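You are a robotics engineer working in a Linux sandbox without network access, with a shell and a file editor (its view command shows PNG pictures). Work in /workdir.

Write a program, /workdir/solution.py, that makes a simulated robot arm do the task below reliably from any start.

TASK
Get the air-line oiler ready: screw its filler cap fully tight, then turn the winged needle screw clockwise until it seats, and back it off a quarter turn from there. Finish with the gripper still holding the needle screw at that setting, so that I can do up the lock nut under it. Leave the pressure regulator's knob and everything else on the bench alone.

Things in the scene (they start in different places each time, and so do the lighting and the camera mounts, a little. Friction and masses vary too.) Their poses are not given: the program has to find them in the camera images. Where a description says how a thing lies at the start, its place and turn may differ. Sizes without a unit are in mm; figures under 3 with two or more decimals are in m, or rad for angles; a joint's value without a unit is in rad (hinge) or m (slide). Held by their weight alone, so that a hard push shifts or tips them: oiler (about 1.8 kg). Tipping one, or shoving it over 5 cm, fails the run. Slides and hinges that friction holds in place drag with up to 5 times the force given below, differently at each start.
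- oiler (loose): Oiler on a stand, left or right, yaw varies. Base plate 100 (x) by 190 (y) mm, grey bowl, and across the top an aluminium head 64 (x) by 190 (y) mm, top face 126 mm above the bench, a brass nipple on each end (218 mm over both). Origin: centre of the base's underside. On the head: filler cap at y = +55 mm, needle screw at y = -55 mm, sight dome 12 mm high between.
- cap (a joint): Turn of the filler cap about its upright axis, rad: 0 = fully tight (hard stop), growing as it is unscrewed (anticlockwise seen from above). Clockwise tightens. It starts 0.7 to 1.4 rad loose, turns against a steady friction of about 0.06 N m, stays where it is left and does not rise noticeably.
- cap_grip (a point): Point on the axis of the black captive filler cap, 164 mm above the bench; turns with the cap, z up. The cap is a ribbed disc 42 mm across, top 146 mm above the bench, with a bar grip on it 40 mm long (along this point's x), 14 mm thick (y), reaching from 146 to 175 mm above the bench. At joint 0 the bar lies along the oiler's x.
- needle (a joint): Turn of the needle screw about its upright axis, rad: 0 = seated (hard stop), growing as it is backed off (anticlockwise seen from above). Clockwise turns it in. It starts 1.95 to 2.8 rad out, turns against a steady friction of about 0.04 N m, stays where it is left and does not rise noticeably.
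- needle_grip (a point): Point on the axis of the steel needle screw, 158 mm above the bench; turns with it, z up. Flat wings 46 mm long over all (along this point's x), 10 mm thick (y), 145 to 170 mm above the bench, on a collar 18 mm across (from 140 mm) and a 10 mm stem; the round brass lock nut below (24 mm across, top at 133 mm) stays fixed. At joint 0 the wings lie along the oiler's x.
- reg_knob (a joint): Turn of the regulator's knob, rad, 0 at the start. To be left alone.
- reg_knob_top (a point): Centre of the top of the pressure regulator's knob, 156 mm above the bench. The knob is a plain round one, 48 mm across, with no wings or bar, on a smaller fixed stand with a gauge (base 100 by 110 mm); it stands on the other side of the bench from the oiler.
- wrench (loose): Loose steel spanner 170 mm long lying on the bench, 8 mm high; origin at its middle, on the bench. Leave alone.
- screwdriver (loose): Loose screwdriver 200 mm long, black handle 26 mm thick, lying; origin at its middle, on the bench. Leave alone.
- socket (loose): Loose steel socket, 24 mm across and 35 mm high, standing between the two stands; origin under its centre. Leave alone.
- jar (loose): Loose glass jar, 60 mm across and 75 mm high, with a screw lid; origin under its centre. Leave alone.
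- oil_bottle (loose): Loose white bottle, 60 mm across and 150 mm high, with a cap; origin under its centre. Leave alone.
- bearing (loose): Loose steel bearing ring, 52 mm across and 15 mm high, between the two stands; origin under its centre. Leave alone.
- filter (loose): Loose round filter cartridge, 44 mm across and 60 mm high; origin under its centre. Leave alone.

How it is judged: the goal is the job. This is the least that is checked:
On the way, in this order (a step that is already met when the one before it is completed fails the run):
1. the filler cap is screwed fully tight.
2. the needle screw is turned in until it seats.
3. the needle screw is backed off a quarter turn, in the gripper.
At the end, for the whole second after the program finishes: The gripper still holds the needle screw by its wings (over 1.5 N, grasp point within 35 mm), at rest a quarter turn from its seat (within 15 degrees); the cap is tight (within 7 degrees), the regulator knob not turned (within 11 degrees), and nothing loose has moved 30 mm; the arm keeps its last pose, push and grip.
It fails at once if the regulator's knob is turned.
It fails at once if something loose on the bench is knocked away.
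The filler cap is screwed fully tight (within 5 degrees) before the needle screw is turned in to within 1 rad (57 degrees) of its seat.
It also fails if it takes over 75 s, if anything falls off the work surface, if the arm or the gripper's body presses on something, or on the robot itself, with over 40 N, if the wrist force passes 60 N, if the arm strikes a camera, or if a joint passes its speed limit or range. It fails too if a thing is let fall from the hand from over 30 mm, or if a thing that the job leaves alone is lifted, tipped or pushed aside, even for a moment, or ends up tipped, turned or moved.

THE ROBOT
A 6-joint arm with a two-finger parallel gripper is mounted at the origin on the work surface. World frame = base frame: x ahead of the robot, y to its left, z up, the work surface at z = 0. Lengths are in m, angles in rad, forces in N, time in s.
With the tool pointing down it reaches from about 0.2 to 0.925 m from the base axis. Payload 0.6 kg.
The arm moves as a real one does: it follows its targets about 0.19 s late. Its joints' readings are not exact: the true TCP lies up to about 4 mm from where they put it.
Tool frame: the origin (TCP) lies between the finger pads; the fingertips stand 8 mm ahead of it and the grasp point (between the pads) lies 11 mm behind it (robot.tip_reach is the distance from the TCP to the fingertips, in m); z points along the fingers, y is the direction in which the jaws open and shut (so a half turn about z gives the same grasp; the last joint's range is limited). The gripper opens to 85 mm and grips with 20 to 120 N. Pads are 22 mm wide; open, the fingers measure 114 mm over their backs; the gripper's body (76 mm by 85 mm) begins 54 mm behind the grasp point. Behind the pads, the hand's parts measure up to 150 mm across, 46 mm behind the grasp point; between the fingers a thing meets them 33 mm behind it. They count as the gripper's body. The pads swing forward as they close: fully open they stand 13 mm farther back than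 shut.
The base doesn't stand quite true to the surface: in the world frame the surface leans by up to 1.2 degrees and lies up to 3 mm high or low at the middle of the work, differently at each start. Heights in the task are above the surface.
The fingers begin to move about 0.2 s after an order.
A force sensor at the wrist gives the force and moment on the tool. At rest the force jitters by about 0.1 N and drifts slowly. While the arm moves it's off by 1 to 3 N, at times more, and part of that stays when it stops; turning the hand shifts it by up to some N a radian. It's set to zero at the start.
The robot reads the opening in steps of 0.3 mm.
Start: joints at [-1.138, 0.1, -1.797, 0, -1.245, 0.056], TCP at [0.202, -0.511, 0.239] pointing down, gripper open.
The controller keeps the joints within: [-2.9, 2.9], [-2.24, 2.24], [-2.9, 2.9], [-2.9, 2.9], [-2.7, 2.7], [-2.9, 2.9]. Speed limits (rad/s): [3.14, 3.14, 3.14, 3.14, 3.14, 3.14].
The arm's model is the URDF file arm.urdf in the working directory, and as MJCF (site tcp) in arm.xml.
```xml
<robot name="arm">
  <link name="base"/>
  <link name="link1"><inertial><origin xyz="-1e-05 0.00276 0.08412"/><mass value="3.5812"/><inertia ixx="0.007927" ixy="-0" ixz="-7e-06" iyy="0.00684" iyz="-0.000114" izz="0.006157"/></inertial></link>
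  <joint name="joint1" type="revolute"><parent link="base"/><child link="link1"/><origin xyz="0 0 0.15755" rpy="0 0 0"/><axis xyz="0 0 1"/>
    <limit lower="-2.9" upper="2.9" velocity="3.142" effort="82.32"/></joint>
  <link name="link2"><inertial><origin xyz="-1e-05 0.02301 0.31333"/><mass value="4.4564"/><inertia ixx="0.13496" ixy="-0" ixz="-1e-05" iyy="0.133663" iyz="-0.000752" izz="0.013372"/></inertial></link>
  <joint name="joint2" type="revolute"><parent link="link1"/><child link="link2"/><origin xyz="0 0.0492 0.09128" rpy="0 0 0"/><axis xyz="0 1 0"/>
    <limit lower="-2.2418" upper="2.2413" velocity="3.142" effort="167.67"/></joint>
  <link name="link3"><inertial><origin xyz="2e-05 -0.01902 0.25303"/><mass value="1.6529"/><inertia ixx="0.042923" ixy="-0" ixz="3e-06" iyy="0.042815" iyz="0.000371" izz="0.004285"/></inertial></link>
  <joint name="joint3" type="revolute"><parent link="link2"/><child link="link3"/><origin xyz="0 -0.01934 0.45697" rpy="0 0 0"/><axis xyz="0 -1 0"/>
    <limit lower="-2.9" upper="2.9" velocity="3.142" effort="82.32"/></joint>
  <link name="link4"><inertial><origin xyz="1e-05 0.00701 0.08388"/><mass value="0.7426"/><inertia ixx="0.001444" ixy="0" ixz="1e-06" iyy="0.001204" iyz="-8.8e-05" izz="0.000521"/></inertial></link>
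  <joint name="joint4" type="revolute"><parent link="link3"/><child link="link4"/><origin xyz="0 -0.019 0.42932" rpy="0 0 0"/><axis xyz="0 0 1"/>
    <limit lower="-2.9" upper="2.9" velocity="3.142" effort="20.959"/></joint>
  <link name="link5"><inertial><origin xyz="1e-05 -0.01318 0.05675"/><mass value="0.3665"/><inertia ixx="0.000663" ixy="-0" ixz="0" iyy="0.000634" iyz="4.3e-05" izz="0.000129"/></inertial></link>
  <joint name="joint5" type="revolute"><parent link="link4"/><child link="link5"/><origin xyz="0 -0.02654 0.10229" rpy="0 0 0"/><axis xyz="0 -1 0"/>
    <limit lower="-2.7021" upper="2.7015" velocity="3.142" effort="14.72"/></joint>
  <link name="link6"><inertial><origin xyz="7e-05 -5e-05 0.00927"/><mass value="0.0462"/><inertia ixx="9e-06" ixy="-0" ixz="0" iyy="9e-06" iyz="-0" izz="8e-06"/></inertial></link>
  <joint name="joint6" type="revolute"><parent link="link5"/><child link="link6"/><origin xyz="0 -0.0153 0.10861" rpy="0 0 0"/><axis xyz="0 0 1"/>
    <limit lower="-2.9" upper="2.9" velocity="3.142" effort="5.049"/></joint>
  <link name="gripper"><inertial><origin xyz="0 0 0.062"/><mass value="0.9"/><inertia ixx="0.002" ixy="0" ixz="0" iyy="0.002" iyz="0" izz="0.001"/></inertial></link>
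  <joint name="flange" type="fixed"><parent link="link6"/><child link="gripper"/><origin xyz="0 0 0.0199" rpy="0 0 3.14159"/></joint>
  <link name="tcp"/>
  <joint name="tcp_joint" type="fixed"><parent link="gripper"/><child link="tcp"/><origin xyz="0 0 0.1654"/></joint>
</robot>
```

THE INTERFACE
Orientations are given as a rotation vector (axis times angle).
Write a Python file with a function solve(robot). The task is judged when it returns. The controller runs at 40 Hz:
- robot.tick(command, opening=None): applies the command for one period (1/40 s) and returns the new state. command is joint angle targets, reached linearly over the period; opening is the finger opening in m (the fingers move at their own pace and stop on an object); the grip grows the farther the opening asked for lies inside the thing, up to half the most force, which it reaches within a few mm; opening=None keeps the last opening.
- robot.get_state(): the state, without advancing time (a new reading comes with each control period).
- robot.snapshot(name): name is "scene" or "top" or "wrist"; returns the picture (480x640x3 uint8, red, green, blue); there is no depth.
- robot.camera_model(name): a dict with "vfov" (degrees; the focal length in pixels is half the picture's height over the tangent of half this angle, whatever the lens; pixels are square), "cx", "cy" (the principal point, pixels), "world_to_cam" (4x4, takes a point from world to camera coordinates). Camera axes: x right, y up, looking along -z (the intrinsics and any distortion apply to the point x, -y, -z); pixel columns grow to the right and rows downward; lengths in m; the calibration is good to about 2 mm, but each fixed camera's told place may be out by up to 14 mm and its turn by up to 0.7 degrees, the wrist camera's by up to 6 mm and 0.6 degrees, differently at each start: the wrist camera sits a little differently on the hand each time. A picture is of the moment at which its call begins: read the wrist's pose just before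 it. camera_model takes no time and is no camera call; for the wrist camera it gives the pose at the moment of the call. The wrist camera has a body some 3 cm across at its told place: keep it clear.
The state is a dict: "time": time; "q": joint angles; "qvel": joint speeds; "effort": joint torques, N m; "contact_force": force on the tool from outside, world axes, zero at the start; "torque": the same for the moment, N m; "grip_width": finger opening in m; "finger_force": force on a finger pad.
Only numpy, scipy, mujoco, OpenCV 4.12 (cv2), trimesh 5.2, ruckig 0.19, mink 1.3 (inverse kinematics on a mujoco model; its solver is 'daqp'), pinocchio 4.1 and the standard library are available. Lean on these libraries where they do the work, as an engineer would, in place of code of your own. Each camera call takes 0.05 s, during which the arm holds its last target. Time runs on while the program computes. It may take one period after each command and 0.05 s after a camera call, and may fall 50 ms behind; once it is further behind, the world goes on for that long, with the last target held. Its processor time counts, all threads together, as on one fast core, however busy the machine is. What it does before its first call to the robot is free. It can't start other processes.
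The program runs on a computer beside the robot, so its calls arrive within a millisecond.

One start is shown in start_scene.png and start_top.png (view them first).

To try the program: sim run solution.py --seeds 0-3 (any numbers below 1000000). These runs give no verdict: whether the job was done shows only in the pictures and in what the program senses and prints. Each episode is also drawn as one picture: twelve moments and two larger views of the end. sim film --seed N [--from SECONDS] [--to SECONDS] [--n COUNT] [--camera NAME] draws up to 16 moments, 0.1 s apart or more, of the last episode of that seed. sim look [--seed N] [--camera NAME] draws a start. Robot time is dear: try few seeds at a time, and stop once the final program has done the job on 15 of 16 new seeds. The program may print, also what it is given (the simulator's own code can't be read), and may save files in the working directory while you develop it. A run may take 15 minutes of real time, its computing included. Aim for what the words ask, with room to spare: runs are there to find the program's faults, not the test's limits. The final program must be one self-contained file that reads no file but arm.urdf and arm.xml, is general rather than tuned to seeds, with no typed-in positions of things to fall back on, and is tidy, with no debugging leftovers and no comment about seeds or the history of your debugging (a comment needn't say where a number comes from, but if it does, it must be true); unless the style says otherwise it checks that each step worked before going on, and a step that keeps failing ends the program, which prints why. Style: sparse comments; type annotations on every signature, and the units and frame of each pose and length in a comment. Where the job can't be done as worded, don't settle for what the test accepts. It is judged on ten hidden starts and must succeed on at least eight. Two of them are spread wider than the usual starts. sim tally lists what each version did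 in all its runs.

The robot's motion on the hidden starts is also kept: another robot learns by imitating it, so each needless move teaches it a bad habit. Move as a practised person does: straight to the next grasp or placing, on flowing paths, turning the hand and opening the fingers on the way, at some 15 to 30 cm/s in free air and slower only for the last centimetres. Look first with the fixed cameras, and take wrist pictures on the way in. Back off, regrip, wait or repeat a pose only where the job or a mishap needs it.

```bash
cd /workdir; ls -la; cat arm.xml; sim --help; nproc
```

View /workdir/start_scene.png

View /workdir/start_top.png

```text
total 804
drwxr-xr-x  3 agent agent   4096 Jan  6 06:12 .
drwxr-xr-x 23 root  root    4096 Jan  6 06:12 ..
-rw-r--r--  1 agent agent   3026 Jan  1  1970 arm.urdf
-rw-r--r--  1 agent agent   2065 Jan  1  1970 arm.xml
drwxr-xr-x  2 agent agent   4096 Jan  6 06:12 pics
-rw-r--r--  1 agent agent 374021 Jan  1  1970 start_scene.png
-rw-r--r--  1 agent agent 422645 Jan  1  1970 start_top.png
<mujoco model="arm">
  <compiler angle="radian" eulerseq="XYZ"/>
  <worldbody>
    <body name="link1" pos="0 0 0.15755" euler="0 0 0">
      <joint name="joint1" axis="0 0 1" range="-2.9 2.9" armature="1.83"/>
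      <inertial pos="-1e-05 0.00276 0.08412" mass="3.5812" fullinertia="0.007927 0.00684 0.006157 -0 -7e-06 -0.000114"/>
      <body name="link2" pos="0 0.0492 0.09128" euler="0 0 0">
        <joint name="joint2" axis="0 1 0" range="-2.2418 2.2413" armature="4.4"/>
        <inertial pos="-1e-05 0.02301 0.31333" mass="4.4564" fullinertia="0.13496 0.133663 0.013372 -0 -1e-05 -0.000752"/>
        <body name="link3" pos="0 -0.01934 0.45697" euler="0 0 0">
          <joint name="joint3" axis="0 -1 0" range="-2.9 2.9" armature="1.55"/>
          <inertial pos="2e-05 -0.01902 0.25303" mass="1.6529" fullinertia="0.042923 0.042815 0.004285 -0 3e-06 0.000371"/>
          <body name="link4" pos="0 -0.019 0.42932" euler="0 0 0">
            <joint name="joint4" axis="0 0 1" range="-2.9 2.9" armature="0.279"/>
            <inertial pos="1e-05 0.00701 0.08388" mass="0.7426" fullinertia="0.001444 0.001204 0.000521 0 1e-06 -8.8e-05"/>
            <body name="link5" pos="0 -0.02654 0.10229" euler="0 0 0">
              <joint name="joint5" axis="0 -1 0" range="-2.7021 2.7015" armature="0.238"/>
              <inertial pos="1e-05 -0.01318 0.05675" mass="0.3665" fullinertia="0.000663 0.000634 0.000129 -0 0 4.3e-05"/>
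              <body name="link6" pos="0 -0.0153 0.10861" euler="0 0 0">
                <joint name="joint6" axis="0 0 1" range="-2.9 2.9" armature="0.00859"/>
                <inertial pos="7e-05 -5e-05 0.00927" mass="0.0462" fullinertia="9e-06 9e-06 8e-06 -0 0 -0"/>
                <body name="gripper" pos="0 0 0.0199" euler="0 0 3.14159">
                  <inertial pos="0 0 0.062" mass="0.9" diaginertia="0.002 0.002 0.001"/>
                  <site name="tcp" pos="0 0 0.1654"/>
                </body>
              </body>
            </body>
          </body>
        </body>
      </body>
    </body>
  </worldbody>
</mujoco>usage: sim [-h] {run,look,film,tally} ...

positional arguments:
  {run,look,film,tally}

options:
  -h, --help            show this help message and exit
4
```

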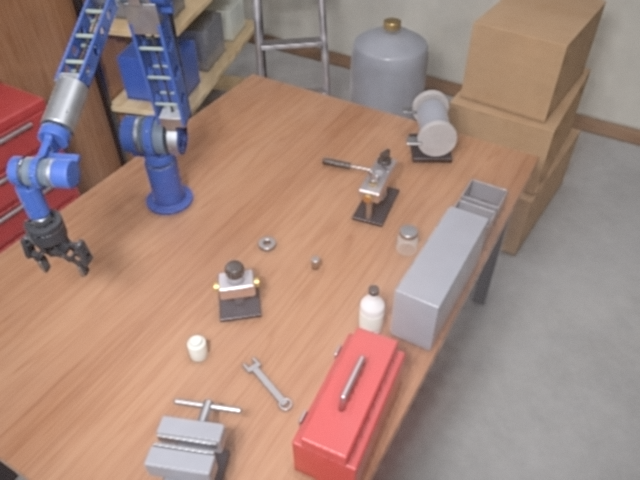

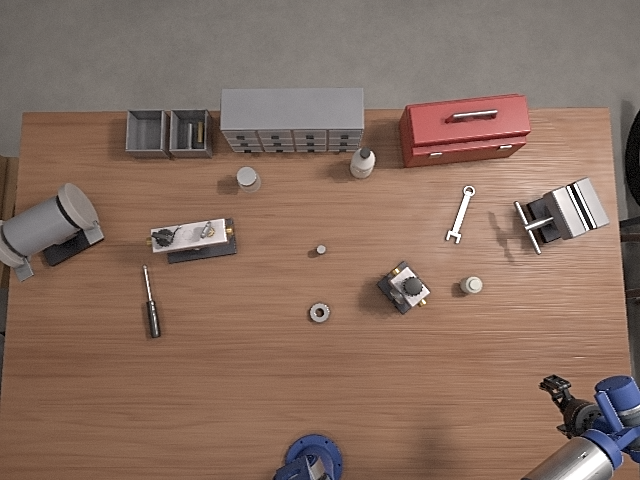

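```bash
cd /workdir; for c in run look film tally; do sim $c --help; done; ls pics; sim look --seed 1 --camera top; sim look --seed 1 --camera wrist; ls pics; python -c "import matplotlib; print(1)"; python -V
```

```text
usage: sim run [-h] [--seeds SEEDS] [--film] program

positional arguments:
  program

options:
  -h, --help     show this help message and exit
  --seeds SEEDS
  --film
usage: sim look [-h] [--seed SEED] [--camera CAMERA]

options:
  -h, --help       show this help message and exit
  --seed SEED
  --camera CAMERA
usage: sim film [-h] [--seed SEED] [--from START] [--to STOP] [--n N]
                [--camera CAMERA]

options:
  -h, --help       show this help message and exit
  --seed SEED
  --from START
  --to STOP
  --n N
  --camera CAMERA
usage: sim tally [-h] [program]

positional arguments:
  program

options:
  -h, --help  show this help message and exit
picture: /workdir/pics/look_1.png
picture: /workdir/pics/look_2.png
look_1.png
look_2.png
Python 3.13.15
Traceback (most recent call last):
  File "<string>", line 1, in <module>
    import matplotlib; print(1)
    ^^^^^^^^^^^^^^^^^
ModuleNotFoundError: No module named 'matplotlib'
```

View /workdir/pics/look_1.png

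View /workdir/pics/look_2.png

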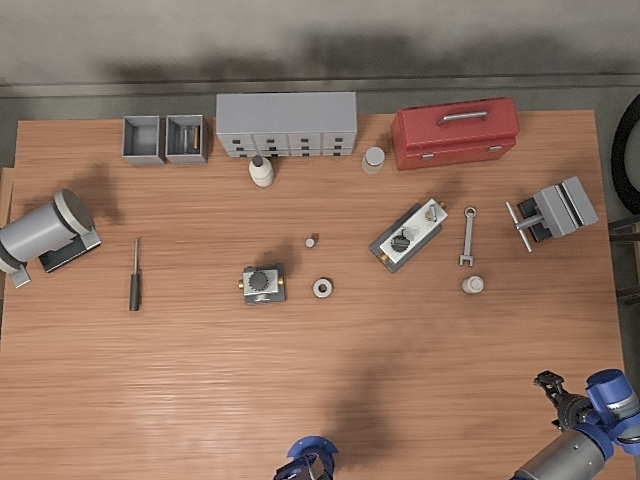

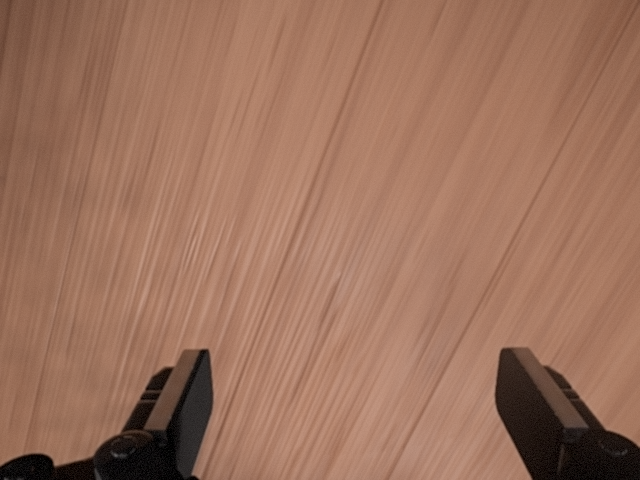

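```bash
cd /workdir; mkdir -p data; cat > grab.py <<'E'
import numpy as np, pickle, os, time
def solve(robot):
    d={'state':robot.get_state()}
    for n in ('top','scene','wrist'):
        d[n]=(robot.camera_model(n),robot.snapshot(n))
    k=0
    h=int(d['top'][1].sum())
    pickle.dump(d,open(f'/workdir/data/s_{h}.pkl','wb'))
    print(h, d['state'],{n:d[n][0] for n in ('top','scene','wrist')}, robot.tip_reach, [a for a in dir(robot) if a[0]!='_'])
E
sim run grab.py --seeds 0-11 > grab.log; head -80 grab.log; ls data pics
```

```text
seed 0: ran (1.45 s)
  peaks (forces smoothed over 0.04 s; joint_speed as a share of its limit): {'wrist_N': 0.01, 'joint_speed': 0.0}
  printed:
    109905898 {'time': 0.0, 'q': array([-1.13759863e+00,  1.00314969e-01, -1.79842869e+00,  6.91641608e-05,
           -1.24475555e+00,  5.63907132e-02]), 'qvel': array([ 0.00049026, -0.00025688, -0.00096484, -0.00043798, -0.00087245,
            0.0001616 ]), 'effort': array([-8.94733782e-02, -1.67873713e+01,  1.40538047e+01, -4.81093304e-01,
            2.90832761e-02,  6.05801656e-03]), 'contact_force': array([0., 0., 0.]), 'torque': array([-3.54737009e-05, -4.99126304e-04,  3.01926692e-04]), 'finger_force': 0.0, 'grip_width': 0.08534399999999999} {'top': {'vfov': 55.556467346578366, 'cx': 316.7840538117812, 'cy': 242.59376365823314, 'world_to_cam': array([[-0.0130153 , -0.99986719, -0.0098084 , -0.02007373],
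           [ 0.99079997, -0.01421752,  0.1345856 , -0.58888771],
           [-0.13470717, -0.00796649,  0.99085343, -1.18570813],
           [ 0.        ,  0.        ,  0.        ,  1.        ]])}, 'scene': {'vfov': 45.29723572276494, 'cx': 322.9065410793667, 'cy': 235.66314149815267, 'world_to_cam': array([[ 0.86413692,  0.50323196,  0.00499696, -0.47848928],
           [-0.34569523,  0.58634443,  0.73259471,  0.10543994],
           [ 0.36573514, -0.63478957,  0.68064676, -1.87546561],
           [ 0.        ,  0.        ,  0.        ,  1.        ]])}, 'wrist': {'vfov': 51.505098960057886, 'cx': 323.4443936472935, 'cy': 240.75079559580658, 'world_to_cam': array([[-9.30304135e-01, -3.66788552e-01, -6.11887058e-04,
             1.39622572e-02],
           [ 3.46822283e-01, -8.79117336e-01, -3.26905207e-01,
            -4.74729415e-01],
           [ 1.19367167e-01, -3.04333482e-01,  9.45056935e-01,
            -5.59110306e-01],
           [ 0.00000000e+00,  0.00000000e+00,  0.00000000e+00,
             1.00000000e+00]])}} 0.008 ['MotionError', 'camera_model', 'get_state', 'snapshot', 'tick', 'tip_reach']
seed 1: ran (1.45 s)
  peaks (forces smoothed over 0.04 s; joint_speed as a share of its limit): {'wrist_N': 0.01, 'joint_speed': 0.0}
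  printed:
    111016964 {'time': 0.0, 'q': array([-1.13761198e+00,  1.00322007e-01, -1.79843259e+00,  5.29907064e-05,
           -1.24474545e+00,  5.64021316e-02]), 'qvel': array([-2.87182799e-05,  1.97111125e-04, -1.61970301e-03,  9.68655459e-05,
            2.31778906e-03,  6.46786302e-04]), 'effort': array([ 2.67205113e-01, -1.69081318e+01,  1.40322725e+01, -4.41058159e-01,
            3.93173583e-02,  1.41406880e-02]), 'contact_force': array([0., 0., 0.]), 'torque': array([0.00578516, 0.00385655, 0.00217991]), 'finger_force': 0.0, 'grip_width': 0.08534399999999999} {'top': {'vfov': 55.556467346578366, 'cx': 316.7840538117812, 'cy': 242.59376365823314, 'world_to_cam': array([[-0.01984784, -0.99977525, -0.00745032,  0.0087743 ],
           [ 0.99154214, -0.02063924,  0.12813356, -0.57585532],
           [-0.12825853, -0.00484413,  0.99172894, -1.20469914],
           [ 0.        ,  0.        ,  0.        ,  1.        ]])}, 'scene': {'vfov': 45.29723572276494, 'cx': 322.9065410793667, 'cy': 235.66314149815267, 'world_to_cam': array([[ 0.86468647,  0.50228251, -0.00543953, -0.48723066],
           [-0.33074553,  0.57746656,  0.74641796,  0.10818287],
           [ 0.37805384, -0.64361841,  0.66545522, -1.86163569],
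           [ 0.        ,  0.        ,  0.        ,  1.        ]])}, 'wrist': {'vfov': 51.505098960057886, 'cx': 323.4443936472935, 'cy': 240.75079559580658, 'world_to_cam': array([[-9.30309121e-01, -3.66775923e-01, -6.01481414e-04,
             1.39533149e-02],
           [ 3.46808228e-01, -8.79125959e-01, -3.26896928e-01,
            -4.74736931e-01],
           [ 1.19369145e-01, -3.04323793e-01,  9.45059806e-01,
            -5.59106227e-01],
           [ 0.00000000e+00,  0.00000000e+00,  0.00000000e+00,
             1.00000000e+00]])}} 0.008 ['MotionError', 'camera_model', 'get_state', 'snapshot', 'tick', 'tip_reach']
seed 2: ran (1.45 s)
  peaks (forces smoothed over 0.04 s; joint_speed as a share of its limit): {'wrist_N': 0.01, 'joint_speed': 0.0}
  printed:
    97571686 {'time': 0.0, 'q': array([-1.13758427e+00,  1.00318349e-01, -1.79843271e+00,  7.17229835e-05,
           -1.24475971e+00,  5.64057370e-02]), 'qvel': array([-0.00017831, -0.00020946,  0.00019122,  0.00034852,  0.00116013,
           -0.00071313]), 'effort': array([-1.72180243e-01, -1.67990573e+01,  1.40585621e+01, -4.90405500e-01,
            3.21041339e-02, -1.09175043e-02]), 'contact_force': array([0., 0., 0.]), 'torque': array([-8.88087340e-05,  8.40457019e-04,  6.33783135e-04]), 'finger_force': 0.0, 'grip_width': 0.08534399999999999} {'top': {'vfov': 55.556467346578366, 'cx': 316.7840538117812, 'cy': 242.59376365823314, 'world_to_cam': array([[ 0.01312565, -0.99985244,  0.01108182, -0.03451815],
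           [ 0.98906878,  0.01461035,  0.14672927, -0.59260964],
           [-0.14686953,  0.00903476,  0.98911461, -1.20509946],
           [ 0.        ,  0.        ,  0.        ,  1.        ]])}, 'scene': {'vfov': 45.29723572276494, 'cx': 322.9065410793667, 'cy': 235.66314149815267, 'world_to_cam': array([[ 0.86536675,  0.50110907, -0.00548624, -0.48492059],
           [-0.33839051,  0.59237241,  0.73115443,  0.12219968],
           [ 0.36963801, -0.63086023,  0.68218993, -1.85862314],
           [ 0.        ,  0.        ,  0.        ,  1.        ]])}, 'wrist': {'vfov': 51.505098960057886, 'cx': 323.4443936472935, 'cy': 240.75079559580658, 'world_to_cam': array([[-9.30302924e-01, -3.66791619e-01, -6.14676939e-04,
             1.39465889e-02],
           [ 3.46825991e-01, -8.79115758e-01, -3.26905517e-01,
            -4.74728689e-01],
           [ 1.19365832e-01, -3.04334344e-01,  9.45056826e-01,
            -5.59114274e-01],
           [ 0.00000000e+00,  0.00000000e+00,  0.00000000e+00,
             1.00000000e+00]])}} 0.008 ['MotionError', 'camera_model', 'get_state', 'snapshot', 'tick', 'tip_reach']
seed 3: ran (1.45 s)
  peaks (forces smoothed over 0.04 s; joint_speed as a share of its limit): {'wrist_N': 0.01, 'joint_speed': 0.0}
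  printed:
    104235625 {'time': 0.0, 'q': array([-1.13758090e+00,  1.00327211e-01, -1.79842948e+00,  7.71587883e-05,
           -1.24473752e+00,  5.63998378e-02]), 'qvel': array([-1.54105826e-04,  4.90719381e-04, -4.51602183e-06,  4.03467957e-04,
           -1.80491527e-05, -3.49454601e-05]), 'effort': array([-3.32555330e-01, -1.71539946e+01,  1.39615931e+01, -4.92141042e-01,
            1.17425022e-02, -2.18455312e-03]), 'contact_force': array([0., 0., 0.]), 'torque': array([-0.00455433,  0.00071333,  0.00347188]), 'finger_force': 0.0, 'grip_width': 0.08534399999999999} {'top': {'vfov': 55.556467346578366, 'cx': 316.7840538117812, 'cy': 242.59376365823314, 'world_to_cam': array([[ 0.02370611, -0.99968391, -0.00837207, -0.01968841],
           [ 0.9913004 ,  0.02242115,  0.12969505, -0.56214271],
           [-0.12946635, -0.0113738 ,  0.99151858, -1.21168256],
           [ 0.        ,  0.        ,  0.        ,  1.        ]])}, 'scene': {'vfov': 45.29723572276494, 'cx': 322.9065410793667, 'cy': 235.66314149815267, 'world_to_cam': array([[ 0.85908389,  0.5115859 ,  0.01596067, -0.47543957],
           [-0.36706063,  0.59405725,  0.715795  ,  0.1583722 ],
           [ 0.35670908, -0.62078648,  0.69812806, -1.86079839],
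           [ 0.        ,  0.        ,  0.        ,  1.        ]])}, 'wrist': {'vfov': 51.505098960057886, 'cx': 323.4443936472935, 'cy': 240.75079559580658, 'world_to_cam': array([[-9.30300865e-01, -3.66796832e-01, -6.20581180e-04,
             1.39627346e-02],
           [ 3.46833665e-01, -8.79115529e-01, -3.26897989e-01,
            -4.74738938e-01],
           [ 1.19359584e-01, -3.04328720e-01,  9.45059427e-01,
            -5.59105138e-01],
           [ 0.00000000e+00,  0.00000000e+00,  0.00000000e+00,
             1.00000000e+00]])}} 0.008 ['MotionError', 'camera_model', 'get_state', 'snapshot', 'tick', 'tip_reach']
data:
s_102156363.pkl
s_104235625.pkl
s_104425214.pkl
s_109128036.pkl
s_109905898.pkl
s_110552621.pkl
s_111016964.pkl
s_95203115.pkl
s_95550380.pkl
s_97571686.pkl
s_97749288.pkl
s_99559752.pkl

pics:
look_1.png
look_2.png
```

```bash
cd /workdir; i=0; for h in $(grep -oP "^    \K\d+(?= \{)" grab.log); do mv data/s_$h.pkl data/s$i.pkl; i=$((i+1)); done
cat > mont.py <<'E'
import pickle,cv2,numpy as np
ims=[];ims2=[]
for i in range(12):
    d=pickle.load(open(f'data/s{i}.pkl','rb'))
    ims.append(d['top'][1][100:380,60:580]);ims2.append(d['scene'][1][100:380,60:580])
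for n,m in (('m1',ims),('m2',ims2)):
    cv2.imwrite(f'pics/{n}.png',np.vstack([np.hstack(m[r*3:r*3+3]) for r in range(4)])[...,::-1])
import mujoco
m=mujoco.MjModel.from_xml_path('arm.xml');da=mujoco.MjData(m);da.qpos[:]=d['state']['q'];mujoco.mj_kinematics(m,da)
T=np.eye(4);T[:3,:3]=da.site_xmat[0].reshape(3,3);T[:3,3]=da.site_xpos[0]
np.set_printoptions(precision=4,suppress=True)
print(T);print(np.linalg.inv(T)@np.linalg.inv(d['wrist'][0]['world_to_cam']))
for n in('top','scene'):print(np.linalg.inv(d[n][0]['world_to_cam']))
E
python mont.py
```

View /workdir/pics/m1.png

View /workdir/pics/m2.png

```text
[[ 0.3679 -0.9299 -0.0008  0.2021]
 [-0.9299 -0.3679  0.0018 -0.5108]
 [-0.0019  0.0001 -1.      0.2383]
 [ 0.      0.      0.      1.    ]]
[[-0.0012  0.9457  0.3251  0.0818]
 [ 1.      0.0009  0.001  -0.0129]
 [ 0.0007  0.3251 -0.9457 -0.135 ]
 [ 0.      0.      0.      1.    ]]
[[-0.0042  0.9899 -0.142   0.3925]
 [-1.     -0.0052 -0.0068 -0.0129]
 [-0.0075  0.142   0.9898  1.2759]
 [ 0.      0.      0.      1.    ]]
[[ 0.8527 -0.3651  0.3736  1.1194]
 [ 0.5224  0.598  -0.6079 -0.9717]
 [-0.0015  0.7135  0.7007  1.1971]
 [ 0.      0.      0.      1.    ]]
```

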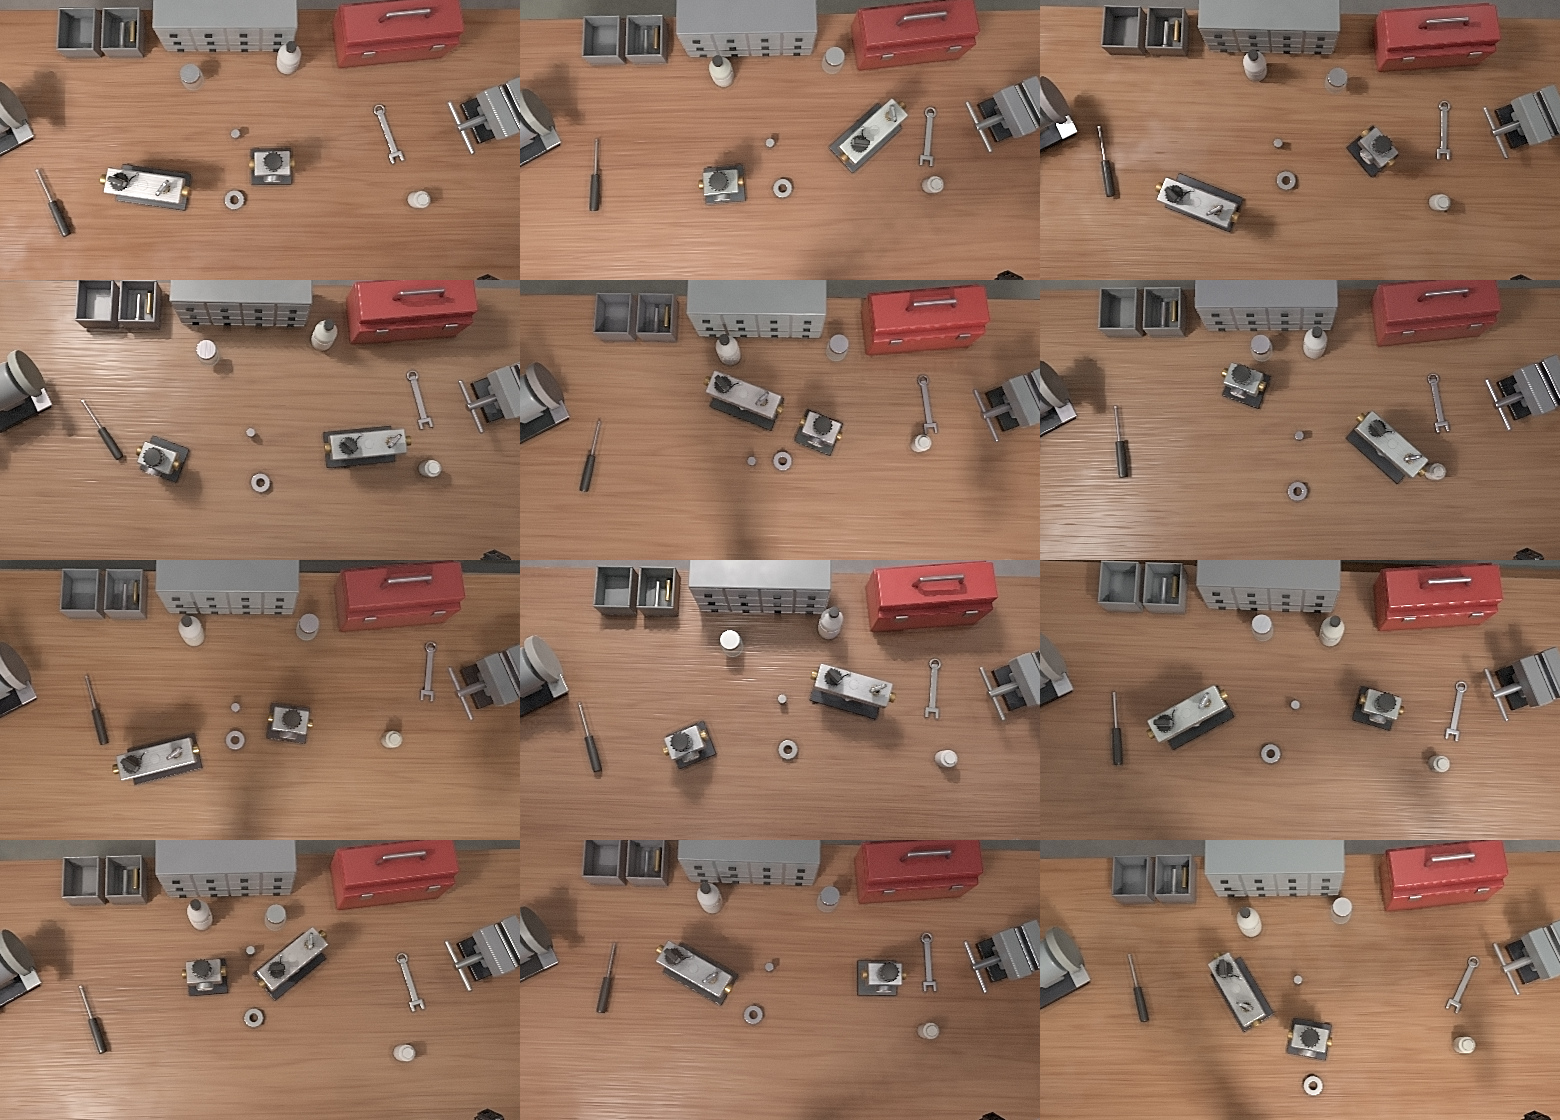

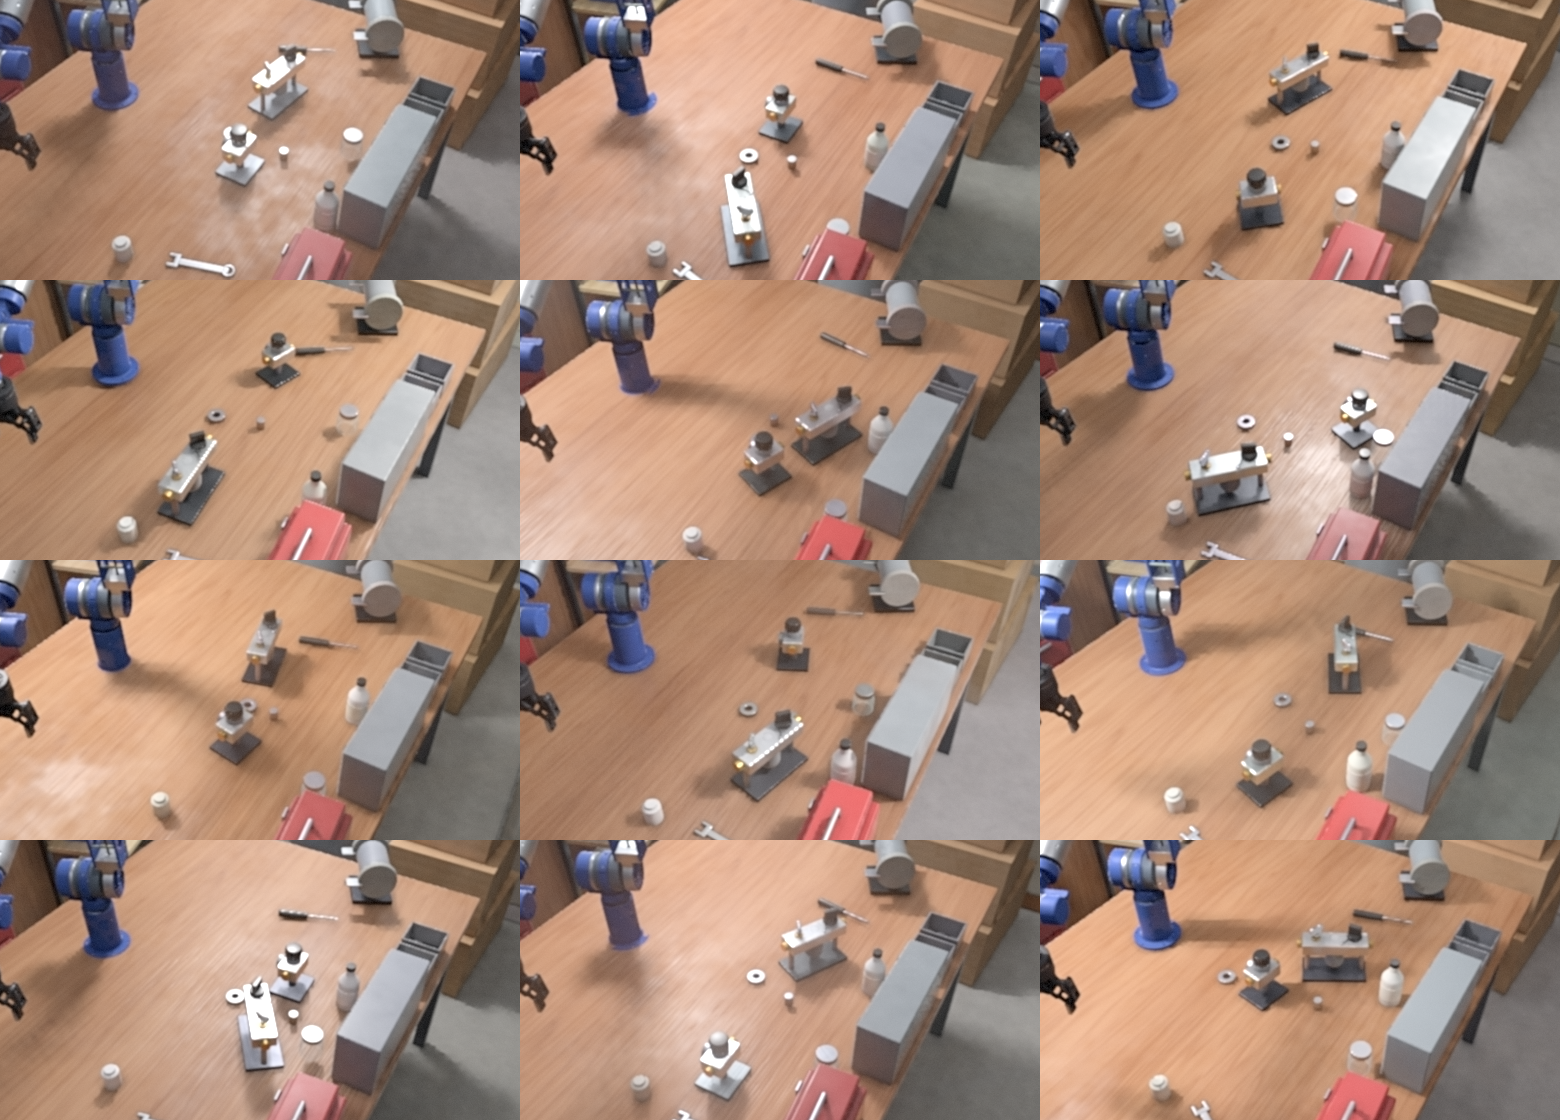

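```bash
cd /workdir; cat > det.py <<'E'
import numpy as np, cv2, pickle, time, sys, glob
cv2.setNumThreads(1)
def K_of(m):
    f=240/np.tan(np.radians(m['vfov'])/2)
    return np.array([[f,0,m['cx']],[0,f,m['cy']],[0,0,1.]])
def P_of(m): return K_of(m)@np.diag([1,-1,-1.])@np.asarray(m['world_to_cam'])[:3]
RES=.004; X0,X1,Y0,Y1=.1,1.0,-.7,.7
def templates():
    g=np.arange(-32,33)*RES
    X,Y=np.meshgrid(g,g)
    out=[]
    for yaw in np.radians(np.arange(0,360,6)):
        x=np.cos(yaw)*X+np.sin(yaw)*Y;y=-np.sin(yaw)*X+np.cos(yaw)*Y
        rc=np.hypot(x,y-.055);rn=np.hypot(x,y+.055)
        head=(abs(x)<.029)&(abs(y)<.092)&(rc>.027)&(rn>.018)
        cap=rc<.018
        ring=(abs(x)<.048)&(abs(y)<.111)&~((abs(x)<.035)&(abs(y)<.098))
        t=head/head.sum()-.6*ring/ring.sum()-.4*cap/cap.sum()
        out.append((yaw,t.astype(np.float32)))
    return out
T=templates()
def detect(m,im):
    A=np.array([[RES,0,X0],[0,RES,Y0],[0,0,.126],[0,0,1]])
    H=P_of(m)@A
    r=cv2.warpPerspective(cv2.GaussianBlur(im,(0,0),.7),H,(int((X1-X0)/RES),int((Y1-Y0)/RES)),flags=cv2.INTER_LINEAR|cv2.WARP_INVERSE_MAP,borderMode=cv2.BORDER_REPLICATE)
    f=np.log(r.min(2).astype(np.float32)+20)
    best=np.full(f.shape,-9,np.float32);by=np.zeros(f.shape)
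    for yaw,t in T:
        s=cv2.filter2D(f,-1,t)
        k=s>best;best[k]=s[k];by[k]=yaw
    res=[]
    for _ in range(3):
        i,j=np.unravel_index(best.argmax(),best.shape)
        res.append((X0+j*RES,Y0+i*RES,np.degrees((by[i,j]+np.pi)%(2*np.pi)-np.pi),best[i,j]))
        cv2.circle(best,(j,i),30,-9,-1)
    return res
if __name__=='__main__':
    np.set_printoptions(precision=3,suppress=True,linewidth=200)
    for i in range(12):
        d=pickle.load(open(f'data/s{i}.pkl','rb'));t=time.time()
        r=detect(*d['top']);print(i,np.array(r).ravel(),round(time.time()-t,3))
    ims=[pickle.load(open(f'data/s{i}.pkl','rb'))['wrist'][1][320:] for i in range(12)]
    cv2.imwrite('pics/m1.png',np.vstack([np.hstack(ims[r*2:r*2+2]) for r in range(6)])[...,::-1])
E
python det.py
```

View /workdir/pics/m1.png

```text
0 [  0.476   0.256 -12.      0.842   0.616   0.68  102.      0.567   0.904   0.2    -6.      0.514] 1.025
1 [ 0.592 -0.252 42.     0.674  0.588  0.672 66.     0.522  0.656 -0.592 24.     0.466] 0.962
2 [  0.428   0.224 -18.      0.806   0.64    0.676 126.      0.516   0.636  -0.628  36.      0.514] 1.06
3 [  0.504  -0.292   6.      0.75    0.62    0.652 126.      0.517   0.892   0.2    24.      0.474] 1.001
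4 [  0.644   0.084 -24.      0.74    0.576   0.688 150.      0.529   0.168  -0.7    36.      0.501] 1.108
5 [  0.504  -0.26  -42.      0.741   0.612   0.676 102.      0.55    0.604  -0.624  24.      0.457] 1.357
6 [  0.432   0.22   12.      0.766   0.572   0.688 150.      0.595   0.94    0.204   6.      0.431] 1.086
7 [  0.616  -0.196 -18.      0.753   0.604   0.652 126.      0.526   0.616  -0.648 114.      0.465] 0.999
8 [  0.536   0.24   30.      0.799   0.128  -0.568 168.      0.743   0.944  -0.112 174.      0.646] 1.345
9 [  0.652  -0.112  36.      0.731   0.62    0.68  102.      0.53    0.9     0.208  12.      0.454] 1.439
10 [  0.584   0.184 -30.      0.681   0.604   0.68  102.      0.536   0.66   -0.608  24.      0.463] 1.505
11 [   0.544    0.152  -60.       0.661    0.14    -0.56  -132.       0.54     0.184   -0.688  138.       0.521] 1.557
```

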